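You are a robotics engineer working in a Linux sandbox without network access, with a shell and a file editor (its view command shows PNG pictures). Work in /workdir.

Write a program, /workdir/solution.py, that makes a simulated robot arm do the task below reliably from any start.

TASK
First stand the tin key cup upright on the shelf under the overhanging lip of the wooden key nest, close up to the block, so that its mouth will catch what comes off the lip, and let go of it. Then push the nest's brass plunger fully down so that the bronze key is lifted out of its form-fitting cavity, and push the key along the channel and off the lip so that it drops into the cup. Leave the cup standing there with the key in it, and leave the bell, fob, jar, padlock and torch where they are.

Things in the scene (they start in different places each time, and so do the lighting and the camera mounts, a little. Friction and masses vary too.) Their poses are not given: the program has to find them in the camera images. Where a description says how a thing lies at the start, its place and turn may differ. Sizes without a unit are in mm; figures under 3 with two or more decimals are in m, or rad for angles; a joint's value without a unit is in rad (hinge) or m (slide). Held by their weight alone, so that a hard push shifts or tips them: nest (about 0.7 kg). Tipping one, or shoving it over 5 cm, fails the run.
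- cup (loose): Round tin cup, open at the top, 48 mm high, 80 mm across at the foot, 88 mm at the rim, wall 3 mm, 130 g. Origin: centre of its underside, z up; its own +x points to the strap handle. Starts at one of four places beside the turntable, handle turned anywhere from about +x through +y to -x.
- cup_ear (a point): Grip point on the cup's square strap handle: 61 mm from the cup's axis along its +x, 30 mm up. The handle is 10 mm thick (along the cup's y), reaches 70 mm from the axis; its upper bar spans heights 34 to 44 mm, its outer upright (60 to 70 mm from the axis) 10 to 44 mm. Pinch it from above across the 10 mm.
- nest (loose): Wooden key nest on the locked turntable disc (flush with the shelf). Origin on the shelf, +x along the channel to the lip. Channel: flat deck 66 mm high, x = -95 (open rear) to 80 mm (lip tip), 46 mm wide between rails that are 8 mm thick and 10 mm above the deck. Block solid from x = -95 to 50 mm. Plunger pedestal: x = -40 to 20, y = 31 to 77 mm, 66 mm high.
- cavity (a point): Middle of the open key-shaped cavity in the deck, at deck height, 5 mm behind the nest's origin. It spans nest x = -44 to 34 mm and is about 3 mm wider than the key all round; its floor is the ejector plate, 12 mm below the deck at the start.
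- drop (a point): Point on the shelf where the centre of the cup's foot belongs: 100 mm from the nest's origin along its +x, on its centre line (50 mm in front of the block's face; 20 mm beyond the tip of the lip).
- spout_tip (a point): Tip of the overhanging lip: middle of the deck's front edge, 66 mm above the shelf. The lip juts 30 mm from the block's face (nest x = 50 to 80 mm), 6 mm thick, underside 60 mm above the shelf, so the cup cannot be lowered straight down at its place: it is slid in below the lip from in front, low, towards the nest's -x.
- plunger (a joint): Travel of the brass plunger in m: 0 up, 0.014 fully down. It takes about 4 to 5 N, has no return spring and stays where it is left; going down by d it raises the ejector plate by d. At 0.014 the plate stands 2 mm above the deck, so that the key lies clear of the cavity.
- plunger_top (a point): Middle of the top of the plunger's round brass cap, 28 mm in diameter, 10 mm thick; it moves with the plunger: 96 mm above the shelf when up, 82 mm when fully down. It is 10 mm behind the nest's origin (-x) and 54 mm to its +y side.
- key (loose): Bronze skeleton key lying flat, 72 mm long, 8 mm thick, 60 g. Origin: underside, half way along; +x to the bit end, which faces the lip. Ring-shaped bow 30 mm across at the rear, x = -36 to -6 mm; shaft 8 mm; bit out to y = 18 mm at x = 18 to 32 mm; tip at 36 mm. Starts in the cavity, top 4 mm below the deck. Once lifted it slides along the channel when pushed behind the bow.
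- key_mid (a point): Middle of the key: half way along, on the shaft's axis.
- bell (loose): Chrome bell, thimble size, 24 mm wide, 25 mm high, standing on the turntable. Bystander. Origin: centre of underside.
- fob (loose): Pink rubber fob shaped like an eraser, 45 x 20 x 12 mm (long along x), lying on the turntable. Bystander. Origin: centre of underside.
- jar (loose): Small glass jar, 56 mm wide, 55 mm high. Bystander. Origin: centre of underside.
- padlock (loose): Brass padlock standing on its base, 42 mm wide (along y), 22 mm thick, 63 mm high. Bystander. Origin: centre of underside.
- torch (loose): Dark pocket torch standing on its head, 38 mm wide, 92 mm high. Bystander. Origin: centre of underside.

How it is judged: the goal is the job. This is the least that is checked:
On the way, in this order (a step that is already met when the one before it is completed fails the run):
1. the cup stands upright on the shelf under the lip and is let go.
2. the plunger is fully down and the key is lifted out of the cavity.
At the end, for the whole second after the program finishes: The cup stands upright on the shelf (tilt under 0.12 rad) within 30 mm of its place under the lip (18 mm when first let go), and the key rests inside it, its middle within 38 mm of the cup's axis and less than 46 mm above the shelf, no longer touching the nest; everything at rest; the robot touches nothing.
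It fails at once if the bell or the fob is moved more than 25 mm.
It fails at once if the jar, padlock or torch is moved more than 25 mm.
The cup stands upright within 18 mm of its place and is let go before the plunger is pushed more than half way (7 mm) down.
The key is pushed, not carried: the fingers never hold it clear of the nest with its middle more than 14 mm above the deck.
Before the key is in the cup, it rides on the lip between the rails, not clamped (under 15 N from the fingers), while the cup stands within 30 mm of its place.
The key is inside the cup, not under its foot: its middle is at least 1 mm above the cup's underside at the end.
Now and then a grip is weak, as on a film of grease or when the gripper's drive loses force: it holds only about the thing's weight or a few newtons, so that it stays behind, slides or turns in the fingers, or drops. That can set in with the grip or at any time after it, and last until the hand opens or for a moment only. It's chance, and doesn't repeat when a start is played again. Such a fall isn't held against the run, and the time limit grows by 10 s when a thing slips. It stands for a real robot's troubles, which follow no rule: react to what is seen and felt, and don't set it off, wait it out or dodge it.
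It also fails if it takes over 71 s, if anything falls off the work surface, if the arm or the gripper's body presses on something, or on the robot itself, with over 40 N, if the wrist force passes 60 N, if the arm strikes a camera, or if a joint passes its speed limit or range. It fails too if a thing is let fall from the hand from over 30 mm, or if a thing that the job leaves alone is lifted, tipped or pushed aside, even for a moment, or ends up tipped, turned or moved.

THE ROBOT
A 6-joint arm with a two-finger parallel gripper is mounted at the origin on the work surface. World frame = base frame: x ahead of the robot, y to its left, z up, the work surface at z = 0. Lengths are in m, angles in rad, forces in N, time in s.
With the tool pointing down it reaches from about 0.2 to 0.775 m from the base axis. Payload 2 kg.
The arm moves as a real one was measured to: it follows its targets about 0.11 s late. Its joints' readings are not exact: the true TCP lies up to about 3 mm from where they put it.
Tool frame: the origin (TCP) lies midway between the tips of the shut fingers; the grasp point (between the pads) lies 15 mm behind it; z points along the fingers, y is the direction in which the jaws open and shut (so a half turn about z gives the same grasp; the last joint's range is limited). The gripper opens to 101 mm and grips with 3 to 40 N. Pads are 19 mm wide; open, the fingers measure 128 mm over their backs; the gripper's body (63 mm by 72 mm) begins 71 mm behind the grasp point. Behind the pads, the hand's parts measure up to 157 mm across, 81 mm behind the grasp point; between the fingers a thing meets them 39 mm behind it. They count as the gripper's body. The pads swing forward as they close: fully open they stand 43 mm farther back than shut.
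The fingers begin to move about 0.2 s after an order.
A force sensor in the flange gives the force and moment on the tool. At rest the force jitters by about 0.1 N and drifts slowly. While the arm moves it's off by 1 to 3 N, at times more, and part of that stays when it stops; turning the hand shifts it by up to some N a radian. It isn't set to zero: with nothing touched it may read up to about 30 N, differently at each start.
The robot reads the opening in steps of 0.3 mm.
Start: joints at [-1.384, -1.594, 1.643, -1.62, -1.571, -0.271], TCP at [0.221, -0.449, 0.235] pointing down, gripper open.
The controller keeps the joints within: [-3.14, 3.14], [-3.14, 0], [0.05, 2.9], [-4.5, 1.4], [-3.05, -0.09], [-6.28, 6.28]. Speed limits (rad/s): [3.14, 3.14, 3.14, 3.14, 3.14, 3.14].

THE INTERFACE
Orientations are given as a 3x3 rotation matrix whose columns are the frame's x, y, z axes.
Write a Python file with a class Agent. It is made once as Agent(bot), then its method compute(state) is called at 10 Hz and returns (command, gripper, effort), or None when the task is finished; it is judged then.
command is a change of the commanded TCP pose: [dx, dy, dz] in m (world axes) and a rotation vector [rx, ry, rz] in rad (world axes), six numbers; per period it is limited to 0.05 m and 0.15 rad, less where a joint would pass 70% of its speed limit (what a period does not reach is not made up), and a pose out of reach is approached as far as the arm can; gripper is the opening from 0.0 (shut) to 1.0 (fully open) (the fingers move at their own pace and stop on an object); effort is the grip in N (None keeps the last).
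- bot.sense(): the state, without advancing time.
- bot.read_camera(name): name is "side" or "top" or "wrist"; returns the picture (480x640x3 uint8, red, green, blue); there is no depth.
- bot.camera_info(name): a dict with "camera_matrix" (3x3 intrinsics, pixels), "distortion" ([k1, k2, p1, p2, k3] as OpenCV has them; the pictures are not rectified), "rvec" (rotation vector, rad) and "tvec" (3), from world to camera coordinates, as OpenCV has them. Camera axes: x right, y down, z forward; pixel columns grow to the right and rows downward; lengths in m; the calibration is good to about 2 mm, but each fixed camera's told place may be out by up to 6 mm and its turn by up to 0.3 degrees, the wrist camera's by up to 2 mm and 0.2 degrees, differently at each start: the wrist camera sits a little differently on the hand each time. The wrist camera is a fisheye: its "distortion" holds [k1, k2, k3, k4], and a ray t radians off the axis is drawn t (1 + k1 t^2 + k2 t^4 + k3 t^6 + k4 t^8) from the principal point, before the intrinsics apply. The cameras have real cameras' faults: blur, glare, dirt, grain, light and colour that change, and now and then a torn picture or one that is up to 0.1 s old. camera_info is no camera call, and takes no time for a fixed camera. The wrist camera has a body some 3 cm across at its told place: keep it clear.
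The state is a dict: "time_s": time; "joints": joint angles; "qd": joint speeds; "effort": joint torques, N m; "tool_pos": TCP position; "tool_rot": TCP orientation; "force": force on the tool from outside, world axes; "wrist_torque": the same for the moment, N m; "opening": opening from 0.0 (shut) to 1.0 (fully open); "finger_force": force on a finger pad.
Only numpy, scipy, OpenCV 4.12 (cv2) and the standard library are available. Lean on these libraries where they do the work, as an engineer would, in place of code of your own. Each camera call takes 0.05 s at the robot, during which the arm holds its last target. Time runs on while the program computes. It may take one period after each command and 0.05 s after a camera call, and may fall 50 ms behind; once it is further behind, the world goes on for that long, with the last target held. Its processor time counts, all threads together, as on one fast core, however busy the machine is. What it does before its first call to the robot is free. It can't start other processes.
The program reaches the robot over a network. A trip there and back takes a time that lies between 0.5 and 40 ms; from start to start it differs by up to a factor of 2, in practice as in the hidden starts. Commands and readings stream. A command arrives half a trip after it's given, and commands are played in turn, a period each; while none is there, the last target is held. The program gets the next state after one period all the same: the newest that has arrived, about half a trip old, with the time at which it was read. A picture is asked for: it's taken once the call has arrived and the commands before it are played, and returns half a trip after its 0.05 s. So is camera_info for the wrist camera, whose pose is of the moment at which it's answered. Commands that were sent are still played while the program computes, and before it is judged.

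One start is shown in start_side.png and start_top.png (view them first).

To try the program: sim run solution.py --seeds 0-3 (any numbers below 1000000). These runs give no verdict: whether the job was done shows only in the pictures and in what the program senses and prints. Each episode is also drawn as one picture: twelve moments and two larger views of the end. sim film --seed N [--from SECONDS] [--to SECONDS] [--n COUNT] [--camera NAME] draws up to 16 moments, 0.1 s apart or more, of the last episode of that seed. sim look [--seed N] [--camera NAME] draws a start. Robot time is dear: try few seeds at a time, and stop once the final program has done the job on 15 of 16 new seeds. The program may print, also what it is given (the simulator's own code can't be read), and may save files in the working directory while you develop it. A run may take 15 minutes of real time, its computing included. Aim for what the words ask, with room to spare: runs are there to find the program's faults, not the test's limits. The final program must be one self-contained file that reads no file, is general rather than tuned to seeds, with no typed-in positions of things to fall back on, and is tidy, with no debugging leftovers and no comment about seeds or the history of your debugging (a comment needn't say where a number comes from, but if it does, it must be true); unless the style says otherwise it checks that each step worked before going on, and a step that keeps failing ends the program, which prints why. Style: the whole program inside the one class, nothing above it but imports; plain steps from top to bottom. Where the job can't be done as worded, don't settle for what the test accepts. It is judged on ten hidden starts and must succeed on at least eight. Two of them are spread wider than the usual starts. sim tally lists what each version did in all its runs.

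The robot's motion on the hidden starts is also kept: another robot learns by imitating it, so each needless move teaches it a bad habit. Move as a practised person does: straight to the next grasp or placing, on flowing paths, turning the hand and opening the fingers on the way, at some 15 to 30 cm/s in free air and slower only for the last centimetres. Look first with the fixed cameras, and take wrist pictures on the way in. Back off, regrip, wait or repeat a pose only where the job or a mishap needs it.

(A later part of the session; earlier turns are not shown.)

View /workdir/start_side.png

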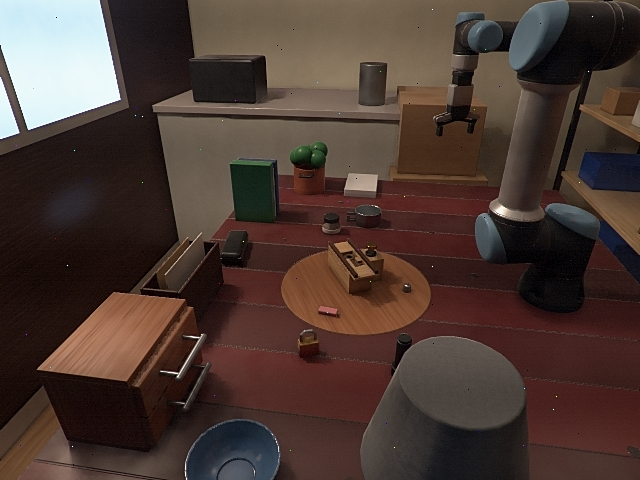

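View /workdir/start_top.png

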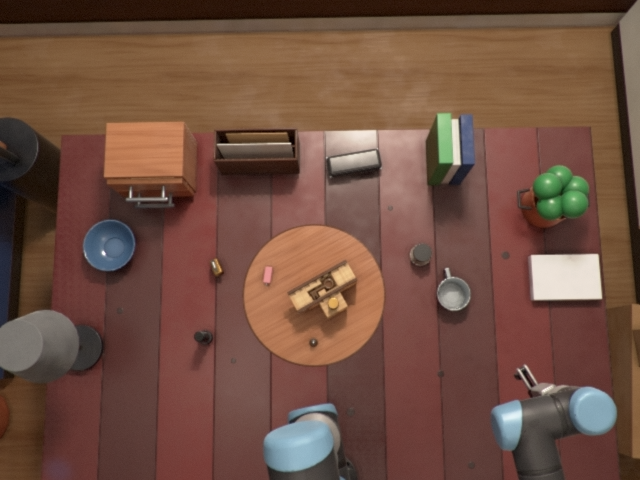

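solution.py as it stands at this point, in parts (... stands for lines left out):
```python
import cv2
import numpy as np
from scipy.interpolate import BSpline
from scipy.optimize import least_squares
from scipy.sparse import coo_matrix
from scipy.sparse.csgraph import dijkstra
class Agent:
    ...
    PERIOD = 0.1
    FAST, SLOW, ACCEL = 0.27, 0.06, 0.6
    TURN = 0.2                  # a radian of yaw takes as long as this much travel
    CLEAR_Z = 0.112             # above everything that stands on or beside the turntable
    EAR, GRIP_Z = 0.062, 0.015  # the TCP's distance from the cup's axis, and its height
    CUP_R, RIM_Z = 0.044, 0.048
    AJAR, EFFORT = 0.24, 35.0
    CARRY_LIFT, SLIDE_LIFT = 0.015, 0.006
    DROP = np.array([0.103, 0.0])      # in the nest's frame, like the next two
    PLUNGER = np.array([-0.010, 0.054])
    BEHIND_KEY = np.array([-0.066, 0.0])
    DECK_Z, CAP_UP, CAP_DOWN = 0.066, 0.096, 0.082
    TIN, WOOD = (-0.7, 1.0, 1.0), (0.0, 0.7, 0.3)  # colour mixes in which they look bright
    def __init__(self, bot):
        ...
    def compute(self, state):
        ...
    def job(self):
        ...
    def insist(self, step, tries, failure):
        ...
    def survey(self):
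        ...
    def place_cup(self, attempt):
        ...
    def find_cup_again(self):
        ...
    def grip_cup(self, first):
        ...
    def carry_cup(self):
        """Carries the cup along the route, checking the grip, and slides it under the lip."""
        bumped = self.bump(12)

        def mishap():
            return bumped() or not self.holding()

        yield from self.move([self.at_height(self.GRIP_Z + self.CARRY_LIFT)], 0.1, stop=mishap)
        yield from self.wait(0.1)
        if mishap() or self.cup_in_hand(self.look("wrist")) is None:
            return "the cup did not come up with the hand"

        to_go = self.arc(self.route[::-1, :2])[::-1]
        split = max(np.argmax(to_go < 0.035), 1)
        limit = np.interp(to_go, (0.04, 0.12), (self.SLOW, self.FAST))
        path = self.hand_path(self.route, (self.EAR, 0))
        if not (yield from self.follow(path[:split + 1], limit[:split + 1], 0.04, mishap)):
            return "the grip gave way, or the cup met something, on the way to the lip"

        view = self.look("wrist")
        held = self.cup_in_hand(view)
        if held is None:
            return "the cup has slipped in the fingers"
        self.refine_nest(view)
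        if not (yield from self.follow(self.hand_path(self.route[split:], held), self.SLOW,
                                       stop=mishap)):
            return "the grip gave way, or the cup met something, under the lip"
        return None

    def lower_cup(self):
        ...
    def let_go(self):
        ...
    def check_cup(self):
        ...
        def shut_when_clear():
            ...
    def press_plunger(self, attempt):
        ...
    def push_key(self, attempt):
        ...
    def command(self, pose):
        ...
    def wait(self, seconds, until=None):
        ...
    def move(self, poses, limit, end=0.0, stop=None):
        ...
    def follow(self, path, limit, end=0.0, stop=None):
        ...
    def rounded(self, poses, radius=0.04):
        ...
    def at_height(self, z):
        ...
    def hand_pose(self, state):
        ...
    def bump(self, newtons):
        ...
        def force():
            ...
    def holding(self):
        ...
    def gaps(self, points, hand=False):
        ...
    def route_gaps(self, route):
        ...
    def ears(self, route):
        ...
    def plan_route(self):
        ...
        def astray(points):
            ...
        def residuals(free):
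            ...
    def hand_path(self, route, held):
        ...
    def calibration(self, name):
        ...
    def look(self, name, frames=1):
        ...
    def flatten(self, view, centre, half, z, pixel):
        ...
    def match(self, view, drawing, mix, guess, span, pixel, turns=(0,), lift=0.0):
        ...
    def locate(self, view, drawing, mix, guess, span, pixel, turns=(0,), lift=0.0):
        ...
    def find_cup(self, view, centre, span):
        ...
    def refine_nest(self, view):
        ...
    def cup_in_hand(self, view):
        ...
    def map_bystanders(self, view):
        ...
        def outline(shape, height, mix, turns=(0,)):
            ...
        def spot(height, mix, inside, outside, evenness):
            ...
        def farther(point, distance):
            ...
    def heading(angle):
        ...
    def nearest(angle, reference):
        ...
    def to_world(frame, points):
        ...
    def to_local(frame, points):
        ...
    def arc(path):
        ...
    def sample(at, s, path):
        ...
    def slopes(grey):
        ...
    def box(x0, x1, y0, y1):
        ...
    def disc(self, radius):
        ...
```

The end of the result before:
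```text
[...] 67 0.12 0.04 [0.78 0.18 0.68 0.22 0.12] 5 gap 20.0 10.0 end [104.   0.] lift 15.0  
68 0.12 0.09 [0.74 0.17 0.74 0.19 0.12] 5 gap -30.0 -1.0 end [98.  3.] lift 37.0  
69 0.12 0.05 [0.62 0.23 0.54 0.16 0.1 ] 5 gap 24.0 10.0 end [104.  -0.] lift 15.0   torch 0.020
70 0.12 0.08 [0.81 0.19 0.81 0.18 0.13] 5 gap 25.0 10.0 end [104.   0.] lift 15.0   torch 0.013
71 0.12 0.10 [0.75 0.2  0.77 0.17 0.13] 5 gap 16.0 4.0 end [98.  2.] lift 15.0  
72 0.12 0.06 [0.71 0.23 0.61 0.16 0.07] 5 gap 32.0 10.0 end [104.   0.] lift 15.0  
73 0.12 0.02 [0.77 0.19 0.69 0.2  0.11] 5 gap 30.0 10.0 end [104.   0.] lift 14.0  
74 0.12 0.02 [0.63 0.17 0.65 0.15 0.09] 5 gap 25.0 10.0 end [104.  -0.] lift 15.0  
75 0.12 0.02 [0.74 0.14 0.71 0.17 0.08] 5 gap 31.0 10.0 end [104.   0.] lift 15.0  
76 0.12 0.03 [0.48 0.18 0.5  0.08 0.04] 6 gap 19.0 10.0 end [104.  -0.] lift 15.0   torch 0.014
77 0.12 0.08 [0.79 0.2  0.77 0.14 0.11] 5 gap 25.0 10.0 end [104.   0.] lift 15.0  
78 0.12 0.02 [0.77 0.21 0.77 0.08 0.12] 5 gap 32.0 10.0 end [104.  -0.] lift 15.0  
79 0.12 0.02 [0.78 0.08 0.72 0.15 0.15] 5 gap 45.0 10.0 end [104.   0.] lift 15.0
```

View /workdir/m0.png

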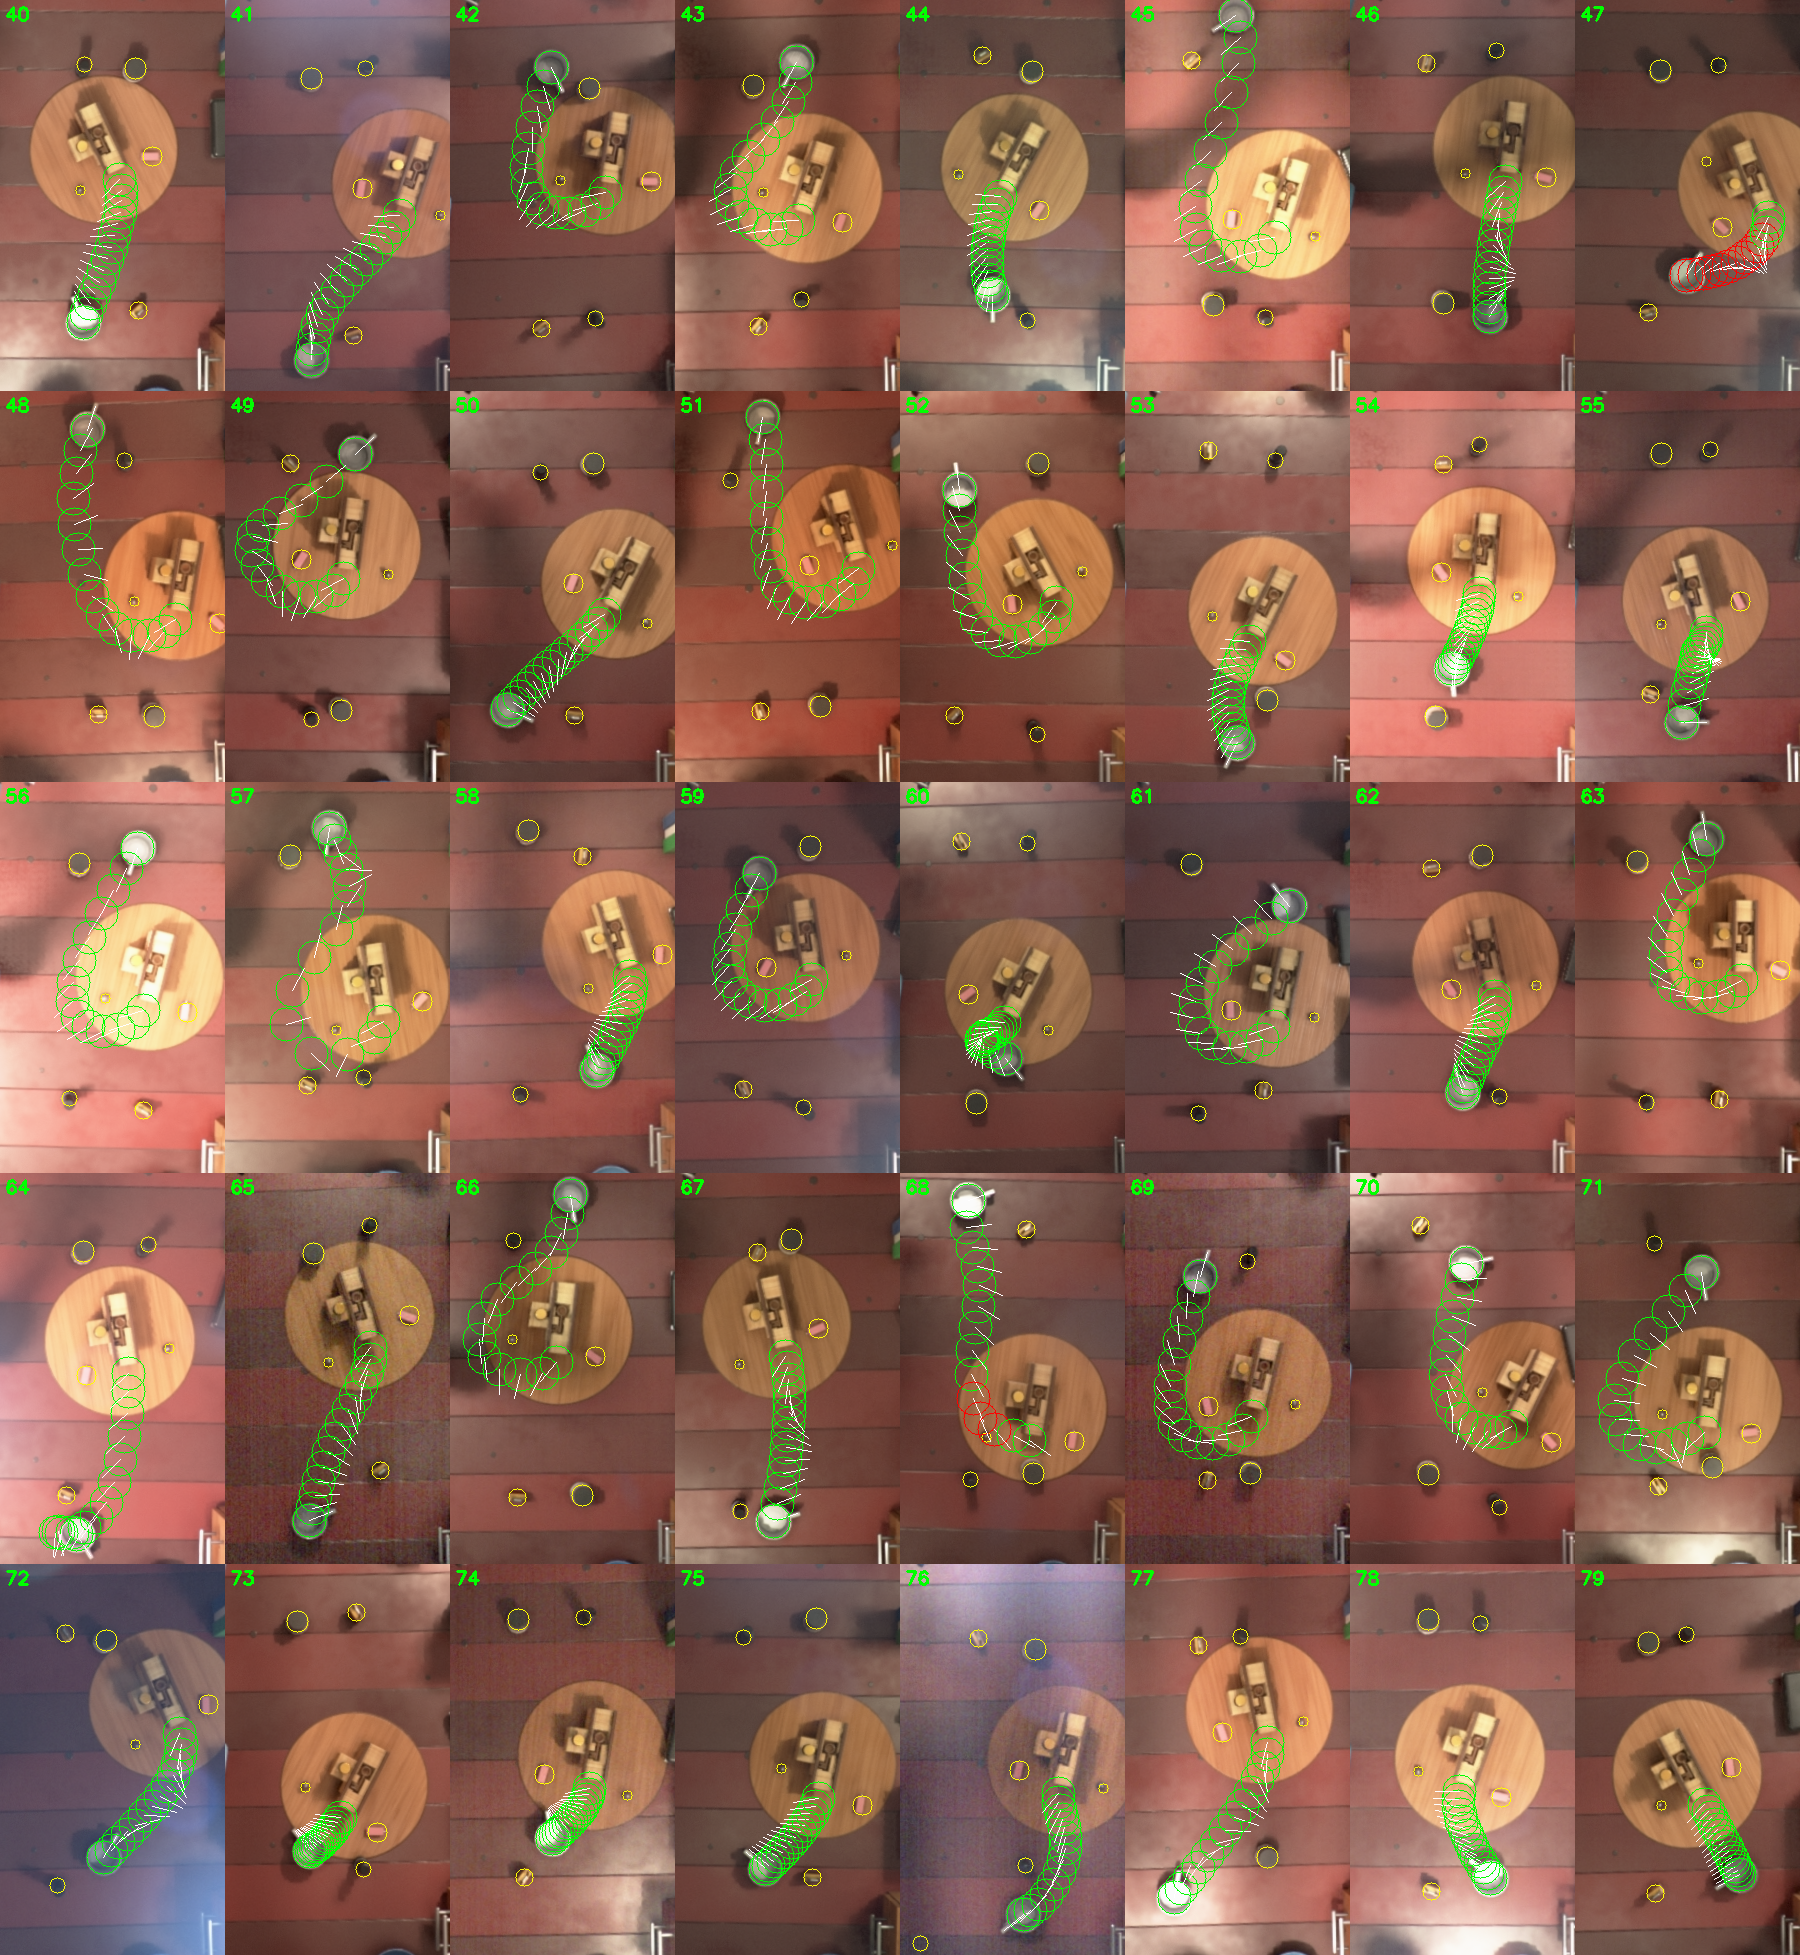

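```bash
cd /workdir; mkdir -p logs; cat > wrap.txt <<'E'

Base = Agent
import pickle as _p, os as _os, sys as _sys
class Agent(Base):
    def __init__(s, bot):
        super().__init__(bot); s.T=[]; s.V=[]; s.N=[]
    def note(s,*a):
        s.N.append((s.bot.sense()['time_s'],)+a)
    def compute(s, st):
        r=super().compute(st)
        g=s.steps; names=[]
        while g is not None and getattr(g,'gi_frame',None): names.append(g.gi_code.co_name); g=g.gi_yieldfrom
        s.T.append((st,s.pose.copy(),s.opening,'/'.join(names[2:-1])))
        if r is None:
            s.look('wrist'); s.look('top'); s.look('side')
            k=len(_os.listdir('/workdir/logs')); print('log',k)
            _p.dump(dict(T=s.T,V=s.V,N=s.N,by=s.bystanders,route=getattr(s,'route',None)),open('/workdir/logs/%03d.pkl'%k,'wb'))
        return r
    def look(s,name,frames=1):
        t=s.bot.sense(); v=super().look(name,frames)
        s.V.append(dict({k:x for k,x in v.items() if k!='model'},name=name,t=t['time_s'],after=s.bot.sense(),who=_sys._getframe(1).f_code.co_name,nest=np.array(getattr(s,'nest',0)),cup=np.array(getattr(s,'cup',0))))
        return v
    def locate(s,view,drawing,mix,guess,*a,**k):
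        p,sc=super().locate(view,drawing,mix,guess,*a,**k); who=_sys._getframe(1).f_code.co_name
        if who!='cup_in_hand' and 'hand' in view:
            d=p-guess; s.note(who,'score %.2f'%sc,'moved',(d[:2]*1e3).round(1),round(np.degrees(d[2]),1))
            if who=='check_cup': s.note('cup in nest',(s.to_local(s.nest,p[:2])*1e3).round(1))
        return p,sc
    def cup_in_hand(s,v):
        r=super().cup_in_hand(v); s.note('in hand',r,getattr(s,'dbg',None)); return r
E
cat > go.sh <<'E'
#!/bin/bash
cat solution.py wrap.txt ${2:-/dev/null} > dev_run.py; sim run dev_run.py --seeds $1
E
chmod +x go.sh; cat > show.py <<'E'
import pickle,sys,numpy as np,cv2
np.set_printoptions(precision=3,suppress=True,linewidth=200)
rows=[]
for k in sys.argv[2:]:
    d=pickle.load(open('logs/%03d.pkl'%int(k),'rb')); print('== log',k)
    if 'n' in sys.argv[1]:
        for n in d['N']: print(' ',round(n[0],2),*n[1:])
    if 't' in sys.argv[1]:
        R=d['T'][0][0]['tool_rot']; f0=R.T@d['T'][0][0]['force']; m0=R.T@d['T'][0][0]['wrist_torque']; last=None
        for st,p,o,nm in d['T']:
            R=st['tool_rot']; v=0 if last is None else np.linalg.norm(st['tool_pos']-last['tool_pos'])/(st['time_s']-last['time_s']); last=st
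            print(f"{st['time_s']:.2f} cz {p[2]*1e3:.1f} z {st['tool_pos'][2]*1e3:.1f} v {v*100:.0f} F",(R.T@st['force']-f0).round(1),f"My {(R.T@st['wrist_torque']-m0)[1]:.2f} o {st['opening']:.3f} ff {st['finger_force']:.0f}",nm)
    W=[v['picture'][60:330,190:450,::-1].copy() for v in d['V'] if v['name']=='wrist']
    for w,v in zip(W,[v for v in d['V'] if v['name']=='wrist']): cv2.putText(w,f"{k} {v['who']} {v['t']:.1f}",(2,12),0,.4,(0,255,0),1)
    while len(W)%7: W.append(W[0]*0)
    rows+=[np.hstack(W[i:i+7]) for i in range(0,len(W),7)]
cv2.imwrite('m0.png',np.vstack(rows))
E
./go.sh 0-1; python3 show.py nt 0; python3 show.py n 0 1
```

View /workdir/m0.png

```text
seed 0: ran (18.88 s, 0.14 s of it while the program computed)
  peaks (forces smoothed over 0.04 s; joint_speed as a share of its limit): {'wrist_N': 23.84, 'joint_speed': 0.43}
  printed:
    Done: the key is in the cup.
    log 1
seed 1: ran (17.08 s, 0.14 s of it while the program computed)
  peaks (forces smoothed over 0.04 s; joint_speed as a share of its limit): {'wrist_N': 23.19, 'joint_speed': 0.29}
  printed:
    Done: the key is in the cup.
    log 0
seed 0 drawn, picture: /workdir/pics/film_7_0.png
seed 1 drawn, picture: /workdir/pics/film_7_1.png
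2 run
== log 0
  2.33 grip_cup score 0.88 moved [ 5. -7.] 0.0
  4.12 in hand [0.062 0.001] (np.float64(0.003000000000000001), array([0.062, 0.001]), array([0.349, 0.57 , 0.76 , 0.817, 0.768, 0.543, 0.358, 0.34 , 0.285], dtype=float32))
  6.62 in hand [0.062 0.002] (np.float64(0.003000000000000001), array([0.062, 0.002]), array([0.355, 0.485, 0.64 , 0.712, 0.658, 0.413, 0.281, 0.279, 0.256], dtype=float32))
  6.62 refine_nest score 0.56 moved [-1.2  0. ] 0.0
  9.92 refine_nest score 0.57 moved [ 0.  -1.3] 1.0
  9.92 check_cup score 0.56 moved [-1.  2.] 0.0
  9.92 cup in nest [105.5  -1.5]
0.00 cz 234.1 z 235.0 v 0 F [0. 0. 0.] My 0.00 o 1.001 ff 0 place_cup/grip_cup/move
0.53 cz 231.5 z 235.0 v 0 F [-0.4  0.4 -0.1] My 0.02 o 1.001 ff 0 place_cup/grip_cup/move
0.63 cz 227.2 z 234.4 v 2 F [-0.1  0.5  0.3] My 0.03 o 1.001 ff 0 place_cup/grip_cup/move
0.73 cz 221.2 z 232.5 v 5 F [-0.7  1.2  1.2] My 0.03 o 0.969 ff 0 place_cup/grip_cup/move
0.83 cz 213.4 z 229.0 v 10 F [-0.3  1.7 -0.6] My 0.02 o 0.885 ff 0 place_cup/grip_cup/move
0.93 cz 205.2 z 223.8 v 15 F [-0.9  2.1  0.3] My 0.02 o 0.768 ff 0 place_cup/grip_cup/move
1.03 cz 197.0 z 216.9 v 20 F [-0.2  2.3 -2. ] My 0.01 o 0.622 ff 0 place_cup/grip_cup/move
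1.13 cz 188.7 z 209.1 v 23 F [-2.   1.8  0.4] My 0.01 o 0.453 ff 0 place_cup/grip_cup/move
1.23 cz 180.5 z 200.9 v 23 F [-2.   0.9  0.1] My 0.00 o 0.310 ff 0 place_cup/grip_cup/move
1.33 cz 172.3 z 192.7 v 24 F [-0.5  0.2 -1.2] My 0.00 o 0.241 ff 0 place_cup/grip_cup/move
1.43 cz 164.1 z 184.5 v 24 F [-1.  -2.1  1.8] My -0.00 o 0.241 ff 0 place_cup/grip_cup/move
1.53 cz 155.8 z 176.2 v 24 F [-3.2  1.  -0.5] My -0.01 o 0.241 ff 0 place_cup/grip_cup/move
1.63 cz 147.1 z 168.0 v 24 F [-3.9  1.1  1.1] My -0.01 o 0.241 ff 0 place_cup/grip_cup/move
1.73 cz 133.7 z 159.8 v 24 F [-3.4  1.1  0.6] My -0.01 o 0.241 ff 0 place_cup/grip_cup/move
1.83 cz 116.0 z 151.2 v 24 F [-3.1  0.6 -3. ] My -0.00 o 0.241 ff 0 place_cup/grip_cup/move
1.93 cz 97.1 z 139.7 v 23 F [-1.9 -1.2 -0.3] My 0.03 o 0.241 ff 0 place_cup/grip_cup/move
2.03 cz 83.4 z 124.1 v 20 F [-3.4 -0.3 -0.6] My 0.04 o 0.241 ff 0 place_cup/grip_cup/move
2.13 cz 75.0 z 106.1 v 19 F [-5.4  0.2  0.5] My 0.01 o 0.241 ff 0 place_cup/grip_cup/move
2.23 cz 68.0 z 90.4 v 16 F [-1.7 -0.2  0.9] My 0.00 o 0.241 ff 0 place_cup/grip_cup/move
2.42 cz 59.6 z 75.7 v 8 F [-3.5  1.2 -0.7] My -0.05 o 0.241 ff 0 place_cup/grip_cup/move
2.52 cz 50.9 z 70.9 v 5 F [-4.2  0.7 -1.5] My -0.02 o 0.241 ff 0 place_cup/grip_cup/move
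2.62 cz 42.1 z 63.5 v 8 F [-3.5  0.6 -1.3] My 0.01 o 0.241 ff 0 place_cup/grip_cup/move
2.73 cz 33.2 z 55.0 v 9 F [-2.7  2.1 -0.7] My 0.00 o 0.241 ff 0 place_cup/grip_cup/move
2.83 cz 24.4 z 46.3 v 9 F [-3.2  1.5 -0.9] My 0.00 o 0.241 ff 0 place_cup/grip_cup/move
2.92 cz 17.4 z 37.5 v 9 F [-3.7  1.8 -0.6] My -0.00 o 0.241 ff 0 place_cup/grip_cup/move
3.02 cz 15.0 z 28.7 v 9 F [-2.6  1.5 -0.6] My 0.00 o 0.241 ff 0 place_cup/grip_cup/move
3.12 cz 15.0 z 21.0 v 8 F [-2.9  1.4 -0.3] My -0.01 o 0.241 ff 0 place_cup/grip_cup
3.23 cz 15.0 z 16.6 v 4 F [-2.7  0.7  0.4] My -0.01 o 0.241 ff 0 place_cup/grip_cup
3.33 cz 15.0 z 15.2 v 1 F [-3.5  1.2 -0.3] My -0.01 o 0.241 ff 0 place_cup/grip_cup
3.42 cz 15.0 z 15.0 v 0 F [-3.5  1.1 -0.4] My -0.00 o 0.180 ff 0 place_cup/grip_cup
3.52 cz 16.9 z 15.1 v 0 F [-4.2  0.2 -3.7] My -0.12 o 0.087 ff 32 place_cup/carry_cup/move
3.62 cz 22.5 z 15.2 v 0 F [-2.6  0.6 -1.1] My 0.19 o 0.087 ff 32 place_cup/carry_cup/move
3.73 cz 28.1 z 16.2 v 1 F [-3.2  0.4  2.5] My -0.11 o 0.087 ff 32 place_cup/carry_cup/move
3.83 cz 30.0 z 20.0 v 4 F [-3.2  1.1  2.6] My -0.12 o 0.087 ff 32 place_cup/carry_cup/move
3.92 cz 30.0 z 25.2 v 5 F [-3.7  1.5  2.1] My -0.09 o 0.087 ff 32 place_cup/carry_cup
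4.03 cz 30.0 z 28.7 v 3 F [-4.3  1.7  1.8] My -0.11 o 0.087 ff 32 place_cup/carry_cup
4.22 cz 30.0 z 29.9 v 1 F [-2.9  1.3  2.4] My -0.06 o 0.087 ff 32 place_cup/carry_cup
4.33 cz 30.0 z 29.8 v 2 F [-2.7  1.6  1.7] My -0.00 o 0.087 ff 32 place_cup/carry_cup
4.42 cz 30.0 z 29.9 v 6 F [-1.6  3.   0.6] My 0.04 o 0.087 ff 32 place_cup/carry_cup
4.53 cz 30.0 z 29.9 v 12 F [-1.   0.5  1.1] My 0.03 o 0.087 ff 32 place_cup/carry_cup
4.62 cz 30.0 z 30.0 v 17 F [-0.4  1.3  1.1] My 0.03 o 0.087 ff 32 place_cup/carry_cup
4.72 cz 30.0 z 30.1 v 22 F [-2.2  2.   0.4] My -0.06 o 0.087 ff 32 place_cup/carry_cup
4.83 cz 30.0 z 30.2 v 25 F [-3.6  0.9  2. ] My -0.10 o 0.087 ff 32 place_cup/carry_cup
4.92 cz 30.0 z 30.2 v 26 F [-4.1  1.8  2.5] My -0.12 o 0.087 ff 32 place_cup/carry_cup
5.03 cz 30.0 z 30.2 v 26 F [-3.9  2.8  1.3] My -0.13 o 0.087 ff 32 place_cup/carry_cup
5.12 cz 30.0 z 30.2 v 26 F [-3.1  2.4  0.7] My -0.13 o 0.087 ff 32 place_cup/carry_cup
5.22 cz 30.0 z 30.2 v 26 F [-4.6  0.3  1.1] My -0.16 o 0.087 ff 32 place_cup/carry_cup
5.33 cz 30.0 z 30.1 v 26 F [-6.4  2.9  0.7] My -0.20 o 0.087 ff 32 place_cup/carry_cup
5.42 cz 30.0 z 30.0 v 25 F [-5.6  2.5  3. ] My -0.26 o 0.087 ff 32 place_cup/carry_cup
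5.53 cz 30.0 z 30.0 v 25 F [-5.1  1.6  0.1] My -0.29 o 0.087 ff 32 place_cup/carry_cup
5.62 cz 30.0 z 30.1 v 24 F [-7.6  0.4  1.2] My -0.31 o 0.087 ff 32 place_cup/carry_cup
5.72 cz 29.2 z 30.3 v 24 F [-7.   0.1  2.2] My -0.25 o 0.087 ff 32 place_cup/carry_cup
5.83 cz 26.5 z 30.4 v 24 F [-6.9  0.1  1.6] My -0.12 o 0.087 ff 32 place_cup/carry_cup
5.92 cz 24.3 z 29.8 v 23 F [-7.6 -0.2  2.7] My -0.12 o 0.087 ff 32 place_cup/carry_cup
6.03 cz 22.7 z 27.9 v 21 F [-5.6  1.   0.9] My -0.03 o 0.087 ff 32 place_cup/carry_cup
6.12 cz 21.4 z 25.5 v 18 F [-5.9 -0.2  1.4] My -0.03 o 0.087 ff 32 place_cup/carry_cup
6.22 cz 21.0 z 23.5 v 15 F [-6.6 -0.6  0.9] My -0.04 o 0.087 ff 32 place_cup/carry_cup
6.33 cz 21.0 z 22.0 v 12 F [-7.1  0.9  2.3] My -0.05 o 0.087 ff 32 place_cup/carry_cup
6.42 cz 21.0 z 21.2 v 9 F [-5.6 -0.2  1.1] My -0.07 o 0.087 ff 32 place_cup/carry_cup
6.53 cz 21.0 z 20.9 v 7 F [-6.3  1.2  1.2] My -0.08 o 0.087 ff 32 place_cup/carry_cup
6.72 cz 21.0 z 20.9 v 4 F [-7.5  1.   0.9] My -0.17 o 0.087 ff 32 place_cup/carry_cup
6.83 cz 21.0 z 20.8 v 3 F [-7.4 -0.   2. ] My -0.15 o 0.087 ff 32 place_cup/carry_cup
6.92 cz 21.0 z 20.9 v 5 F [-7.5 -0.   1.5] My -0.12 o 0.087 ff 32 place_cup/carry_cup
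7.03 cz 21.0 z 20.9 v 5 F [-7.1  0.7  1.2] My -0.11 o 0.087 ff 32 place_cup/carry_cup
7.12 cz 21.0 z 20.9 v 6 F [-7.5 -0.4  0.4] My -0.12 o 0.087 ff 32 place_cup/carry_cup
7.22 cz 21.0 z 20.9 v 6 F [-7.2  1.1  2.2] My -0.11 o 0.087 ff 32 place_cup/carry_cup
7.33 cz 20.2 z 21.0 v 5 F [-7.4  1.2  0.9] My -0.08 o 0.087 ff 32 place_cup/lower_cup/move
7.42 cz 18.8 z 20.9 v 4 F [-7.2  0.8  1.2] My -0.08 o 0.087 ff 32 place_cup/lower_cup/move
7.53 cz 17.2 z 20.4 v 1 F [-7.6  0.4  1.2] My -0.10 o 0.087 ff 32 place_cup/lower_cup/move
7.62 cz 15.8 z 19.3 v 1 F [-7.1  0.3  1.3] My -0.11 o 0.087 ff 32 place_cup/lower_cup/move
7.72 cz 15.0 z 17.8 v 1 F [-6.5  0.8  0.7] My -0.10 o 0.087 ff 32 place_cup/lower_cup/move
7.83 cz 15.0 z 16.4 v 1 F [-7.   0.1  0.2] My -0.11 o 0.087 ff 32 place_cup/let_go
7.92 cz 15.0 z 15.4 v 1 F [-7.3  1.3 -0.8] My -0.13 o 0.087 ff 32 place_cup/let_go
8.03 cz 15.0 z 15.2 v 0 F [-7.7  0.7 -3.7] My -0.31 o 0.087 ff 32 place_cup/let_go
8.12 cz 15.0 z 15.1 v 0 F [-6.3  1.  -0.7] My -0.03 o 0.148 ff 0 place_cup/let_go
8.22 cz 18.0 z 15.0 v 0 F [-6.7  1.  -0.8] My -0.02 o 0.238 ff 0 place_cup/check_cup
8.32 cz 26.8 z 15.1 v 0 F [-6.6  0.7 -0.4] My -0.04 o 0.241 ff 0 place_cup/check_cup
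8.43 cz 41.6 z 16.9 v 2 F [-6.8  0.8  0.7] My -0.04 o 0.241 ff 0 place_cup/check_cup
8.53 cz 62.2 z 23.2 v 6 F [-7.1  0.5  1.8] My -0.05 o 0.241 ff 0 place_cup/check_cup
8.62 cz 87.5 z 35.1 v 12 F [-6.3 -0.4  1.3] My -0.05 o 0.241 ff 0 place_cup/check_cup
8.72 cz 107.6 z 52.8 v 18 F [-6.6  0.9  1.9] My -0.06 o 0.241 ff 0 place_cup/check_cup
8.82 cz 119.9 z 75.5 v 23 F [-6.6  1.8  0.5] My -0.08 o 0.241 ff 0 place_cup/check_cup
8.93 cz 124.0 z 97.4 v 22 F [-8.4 -0.9  0.6] My -0.11 o 0.241 ff 0 place_cup/check_cup
9.03 cz 124.0 z 113.2 v 19 F [-8.   0.4  0. ] My -0.11 o 0.241 ff 0 place_cup/check_cup
9.12 cz 124.0 z 121.4 v 19 F [-7.9 -1.  -1.5] My -0.08 o 0.180 ff 0 place_cup/check_cup
9.22 cz 123.7 z 123.8 v 22 F [-5.6 -0.  -0.6] My -0.05 o 0.053 ff 0 place_cup/check_cup
9.32 cz 122.1 z 124.1 v 23 F [-8.4 -0.1 -0.3] My -0.03 o 0.000 ff 0 place_cup/check_cup
9.43 cz 118.5 z 123.9 v 22 F [-8.1 -0.5  0. ] My -0.04 o -0.000 ff 0 place_cup/check_cup
9.53 cz 111.0 z 122.8 v 18 F [-9.  -0.5  0.4] My -0.02 o -0.000 ff 0 place_cup/check_cup
9.62 cz 108.0 z 119.9 v 12 F [-8.8  0.9 -1.5] My -0.03 o -0.000 ff 0 place_cup/check_cup
9.72 cz 108.0 z 114.4 v 8 F [-8.3  0.4  0. ] My -0.03 o -0.000 ff 0 place_cup/check_cup
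9.82 cz 105.3 z 109.7 v 5 F [-8.1 -0.5 -0.3] My -0.04 o -0.000 ff 0 press_plunger/move
10.02 cz 100.5 z 108.0 v 1 F [-8.6 -0.9 -0.1] My -0.04 o -0.000 ff 0 press_plunger/move
10.12 cz 95.6 z 106.4 v 2 F [-8.4 -0.4 -1. ] My -0.03 o -0.000 ff 0 press_plunger/move
10.22 cz 90.7 z 102.7 v 4 F [-8.3  0.5 -0.9] My -0.05 o -0.000 ff 0 press_plunger/move
10.32 cz 87.0 z 97.9 v 5 F [-8.   0.4 -0.6] My -0.03 o -0.000 ff 0 press_plunger/move
10.42 cz 85.9 z 93.2 v 5 F [-9.7 -2.  -4.6] My -0.40 o 0.000 ff 2 press_plunger/move
10.52 cz 84.8 z 89.2 v 4 F [-9.  -1.1 -4.4] My -0.30 o 0.000 ff 2 press_plunger/move
10.62 cz 83.6 z 86.9 v 2 F [-8.4 -1.3 -4. ] My -0.26 o 0.000 ff 2 press_plunger/move
10.72 cz 82.5 z 85.6 v 1 F [-9.5 -1.5 -4.6] My -0.30 o 0.000 ff 2 press_plunger/move
10.82 cz 81.4 z 84.5 v 1 F [-9.2 -2.  -4.6] My -0.32 o 0.000 ff 2 press_plunger/move
10.92 cz 80.2 z 83.3 v 1 F [-8.8 -1.8 -4.6] My -0.33 o 0.000 ff 2 press_plunger/move
11.02 cz 79.1 z 82.2 v 1 F [-9.1 -1.8 -4.6] My -0.32 o 0.000 ff 2 press_plunger/move
11.12 cz 82.1 z 81.3 v 1 F [-11.9  -4.9 -15.5] My -1.32 o 0.000 ff 8 push_key/move
11.22 cz 89.0 z 81.2 v 0 F [-13.8  -6.3 -22.8] My -1.90 o 0.000 ff 11 push_key/move
11.32 cz 92.0 z 81.8 v 1 F [-8.2 -1.2  0.4] My -0.07 o 0.000 ff 0 push_key/move
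11.42 cz 93.1 z 86.0 v 4 F [-8.6 -1.1  1. ] My -0.16 o -0.000 ff 0 push_key/move
11.52 cz 93.3 z 90.4 v 9 F [-9.2 -0.4  0.2] My -0.13 o -0.000 ff 0 push_key/move
11.62 cz 92.4 z 92.6 v 13 F [-10.5  -1.1   0.3] My -0.07 o -0.000 ff 0 push_key/move
11.72 cz 89.2 z 93.3 v 14 F [-9.1  0.6 -0.5] My -0.05 o -0.000 ff 0 push_key/move
11.82 cz 81.4 z 92.8 v 15 F [-8.  -1.1 -0.6] My -0.03 o -0.000 ff 0 push_key/move
11.92 cz 72.8 z 90.6 v 14 F [-7.8 -0.7 -1.2] My 0.05 o -0.000 ff 0 push_key/move
12.02 cz 69.8 z 84.8 v 11 F [-6.7  1.6 -0.1] My 0.06 o -0.000 ff 0 push_key/move
12.12 cz 69.8 z 76.9 v 8 F [-7.5 -0.7  0.7] My -0.00 o -0.000 ff 0 push_key/move
12.22 cz 69.8 z 71.6 v 5 F [-7.9 -0.3 -0.5] My -0.02 o -0.000 ff 0 push_key/move
12.32 cz 69.8 z 69.9 v 2 F [-8.6  0.6  0. ] My -0.03 o -0.000 ff 0 push_key/move
12.42 cz 69.8 z 69.8 v 5 F [-9.   0.3 -1.2] My -0.04 o -0.000 ff 0 push_key/move
12.52 cz 69.8 z 69.8 v 7 F [-8.9 -0.5 -1.8] My -0.04 o -0.000 ff 0 push_key/move
12.62 cz 69.8 z 69.8 v 8 F [-7.9  0.1 -0.5] My -0.03 o -0.000 ff 0 push_key/move
12.72 cz 69.8 z 69.8 v 8 F [-9.6  0.7 -1.1] My -0.04 o -0.000 ff 0 push_key/move
12.82 cz 69.8 z 69.8 v 8 F [-7.8  0.3 -0.1] My -0.04 o -0.000 ff 0 push_key/move
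12.92 cz 69.8 z 69.8 v 8 F [-7.6  0.4 -0.8] My -0.04 o -0.000 ff 0 push_key/move
13.02 cz 69.8 z 69.8 v 8 F [-9.3  0.7 -0.5] My -0.04 o -0.000 ff 0 push_key/move
13.12 cz 69.8 z 69.8 v 8 F [-8.1 -0.5 -0.5] My -0.04 o -0.000 ff 0 push_key/move
13.22 cz 69.8 z 69.8 v 8 F [-7.5  0.9 -0.9] My -0.04 o -0.000 ff 0 push_key/move
13.32 cz 69.8 z 69.8 v 8 F [-7.2 -0.5  0.1] My -0.04 o -0.000 ff 0 push_key/move
13.42 cz 69.8 z 69.8 v 8 F [-8.9  0.4  0.3] My -0.03 o -0.000 ff 0 push_key/move
13.52 cz 69.8 z 69.8 v 8 F [-8.4  0.2  0.2] My -0.04 o -0.000 ff 0 push_key/move
13.62 cz 69.8 z 69.8 v 8 F [-9.   0.2  0.2] My -0.04 o -0.000 ff 0 push_key/move
13.72 cz 69.8 z 69.8 v 8 F [-8.9  0.1  0.5] My -0.03 o -0.000 ff 0 push_key/move
13.82 cz 69.8 z 69.9 v 8 F [-7.9  1.7  0.4] My -0.03 o -0.000 ff 0 push_key/move
13.92 cz 69.8 z 69.9 v 8 F [-8.7  0.3 -1.6] My -0.06 o -0.000 ff 1 push_key/move
14.02 cz 69.8 z 69.8 v 8 F [-8.5  0.6  0.6] My -0.05 o -0.000 ff 0 push_key/move
14.12 cz 69.8 z 69.8 v 7 F [-8.  -0.1  0.2] My -0.05 o -0.000 ff 0 push_key
14.22 cz 69.8 z 69.9 v 5 F [-8.3 -0.2 -0.2] My -0.05 o -0.000 ff 0 push_key
14.32 cz 69.8 z 69.8 v 2 F [-8.8 -0.3  0.1] My -0.05 o -0.000 ff 0 push_key
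14.42 cz 72.2 z 69.8 v 0 F [-8.9 -0.2  0.3] My -0.05 o -0.000 ff 0 push_key/move
14.61 cz 79.2 z 69.9 v 0 F [-8.7 -0.3  0.3] My -0.05 o -0.000 ff 0 push_key/move
14.71 cz 90.9 z 71.3 v 1 F [-8.2 -0.4  0.6] My -0.05 o -0.000 ff 0 push_key/move
14.81 cz 102.6 z 76.3 v 5 F [-8.3 -0.3  1.5] My -0.05 o -0.000 ff 0 push_key/move
14.91 cz 109.6 z 85.6 v 9 F [-8.5 -0.3 -0.1] My -0.05 o -0.000 ff 0 push_key/move
15.01 cz 112.0 z 96.9 v 11 F [-9.   0.6 -0.7] My -0.05 o -0.000 ff 0 push_key/move
15.11 cz 112.0 z 105.8 v 9 F [-9.2  0.5 -0.6] My -0.04 o -0.000 ff 0 push_key
15.21 cz 112.0 z 110.4 v 5 F [-8.8 -0.3  0.8] My -0.06 o -0.000 ff 0 push_key
15.31 cz 112.0 z 111.8 v 1 F [-8.4 -0.8  1.1] My -0.06 o -0.000 ff 0 push_key
15.41 cz 112.0 z 112.0 v 0 F [-8.2 -0.4  0.8] My -0.06 o -0.000 ff 0 
== log 0
  2.33 grip_cup score 0.88 moved [ 5. -7.] 0.0
  4.12 in hand [0.062 0.001] (np.float64(0.003000000000000001), array([0.062, 0.001]), array([0.349, 0.57 , 0.76 , 0.817, 0.768, 0.543, 0.358, 0.34 , 0.285], dtype=float32))
  6.62 in hand [0.062 0.002] (np.float64(0.003000000000000001), array([0.062, 0.002]), array([0.355, 0.485, 0.64 , 0.712, 0.658, 0.413, 0.281, 0.279, 0.256], dtype=float32))
  6.62 refine_nest score 0.56 moved [-1.2  0. ] 0.0
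  9.92 refine_nest score 0.57 moved [ 0.  -1.3] 1.0
  9.92 check_cup score 0.56 moved [-1.  2.] 0.0
  9.92 cup in nest [105.5  -1.5]
== log 1
  3.12 grip_cup score 0.82 moved [-6. -4.] 0.0
  4.92 in hand [0.063 0.   ] (np.float64(0.009), array([0.063, 0.   ]), array([0.266, 0.325, 0.468, 0.696, 0.801, 0.805, 0.724, 0.535, 0.413], dtype=float32))
  8.32 in hand [0.063 0.001] (np.float64(0.006), array([0.063, 0.001]), array([0.322, 0.327, 0.376, 0.494, 0.553, 0.543, 0.477, 0.407, 0.356], dtype=float32))
  8.32 refine_nest score 0.66 moved [0.  3.8] 1.0
  11.72 refine_nest score 0.66 moved [-1.2  0. ] -1.0
  11.72 check_cup score 0.31 moved [2. 2.] 0.0
  11.72 cup in nest [106.9   0.8]
```

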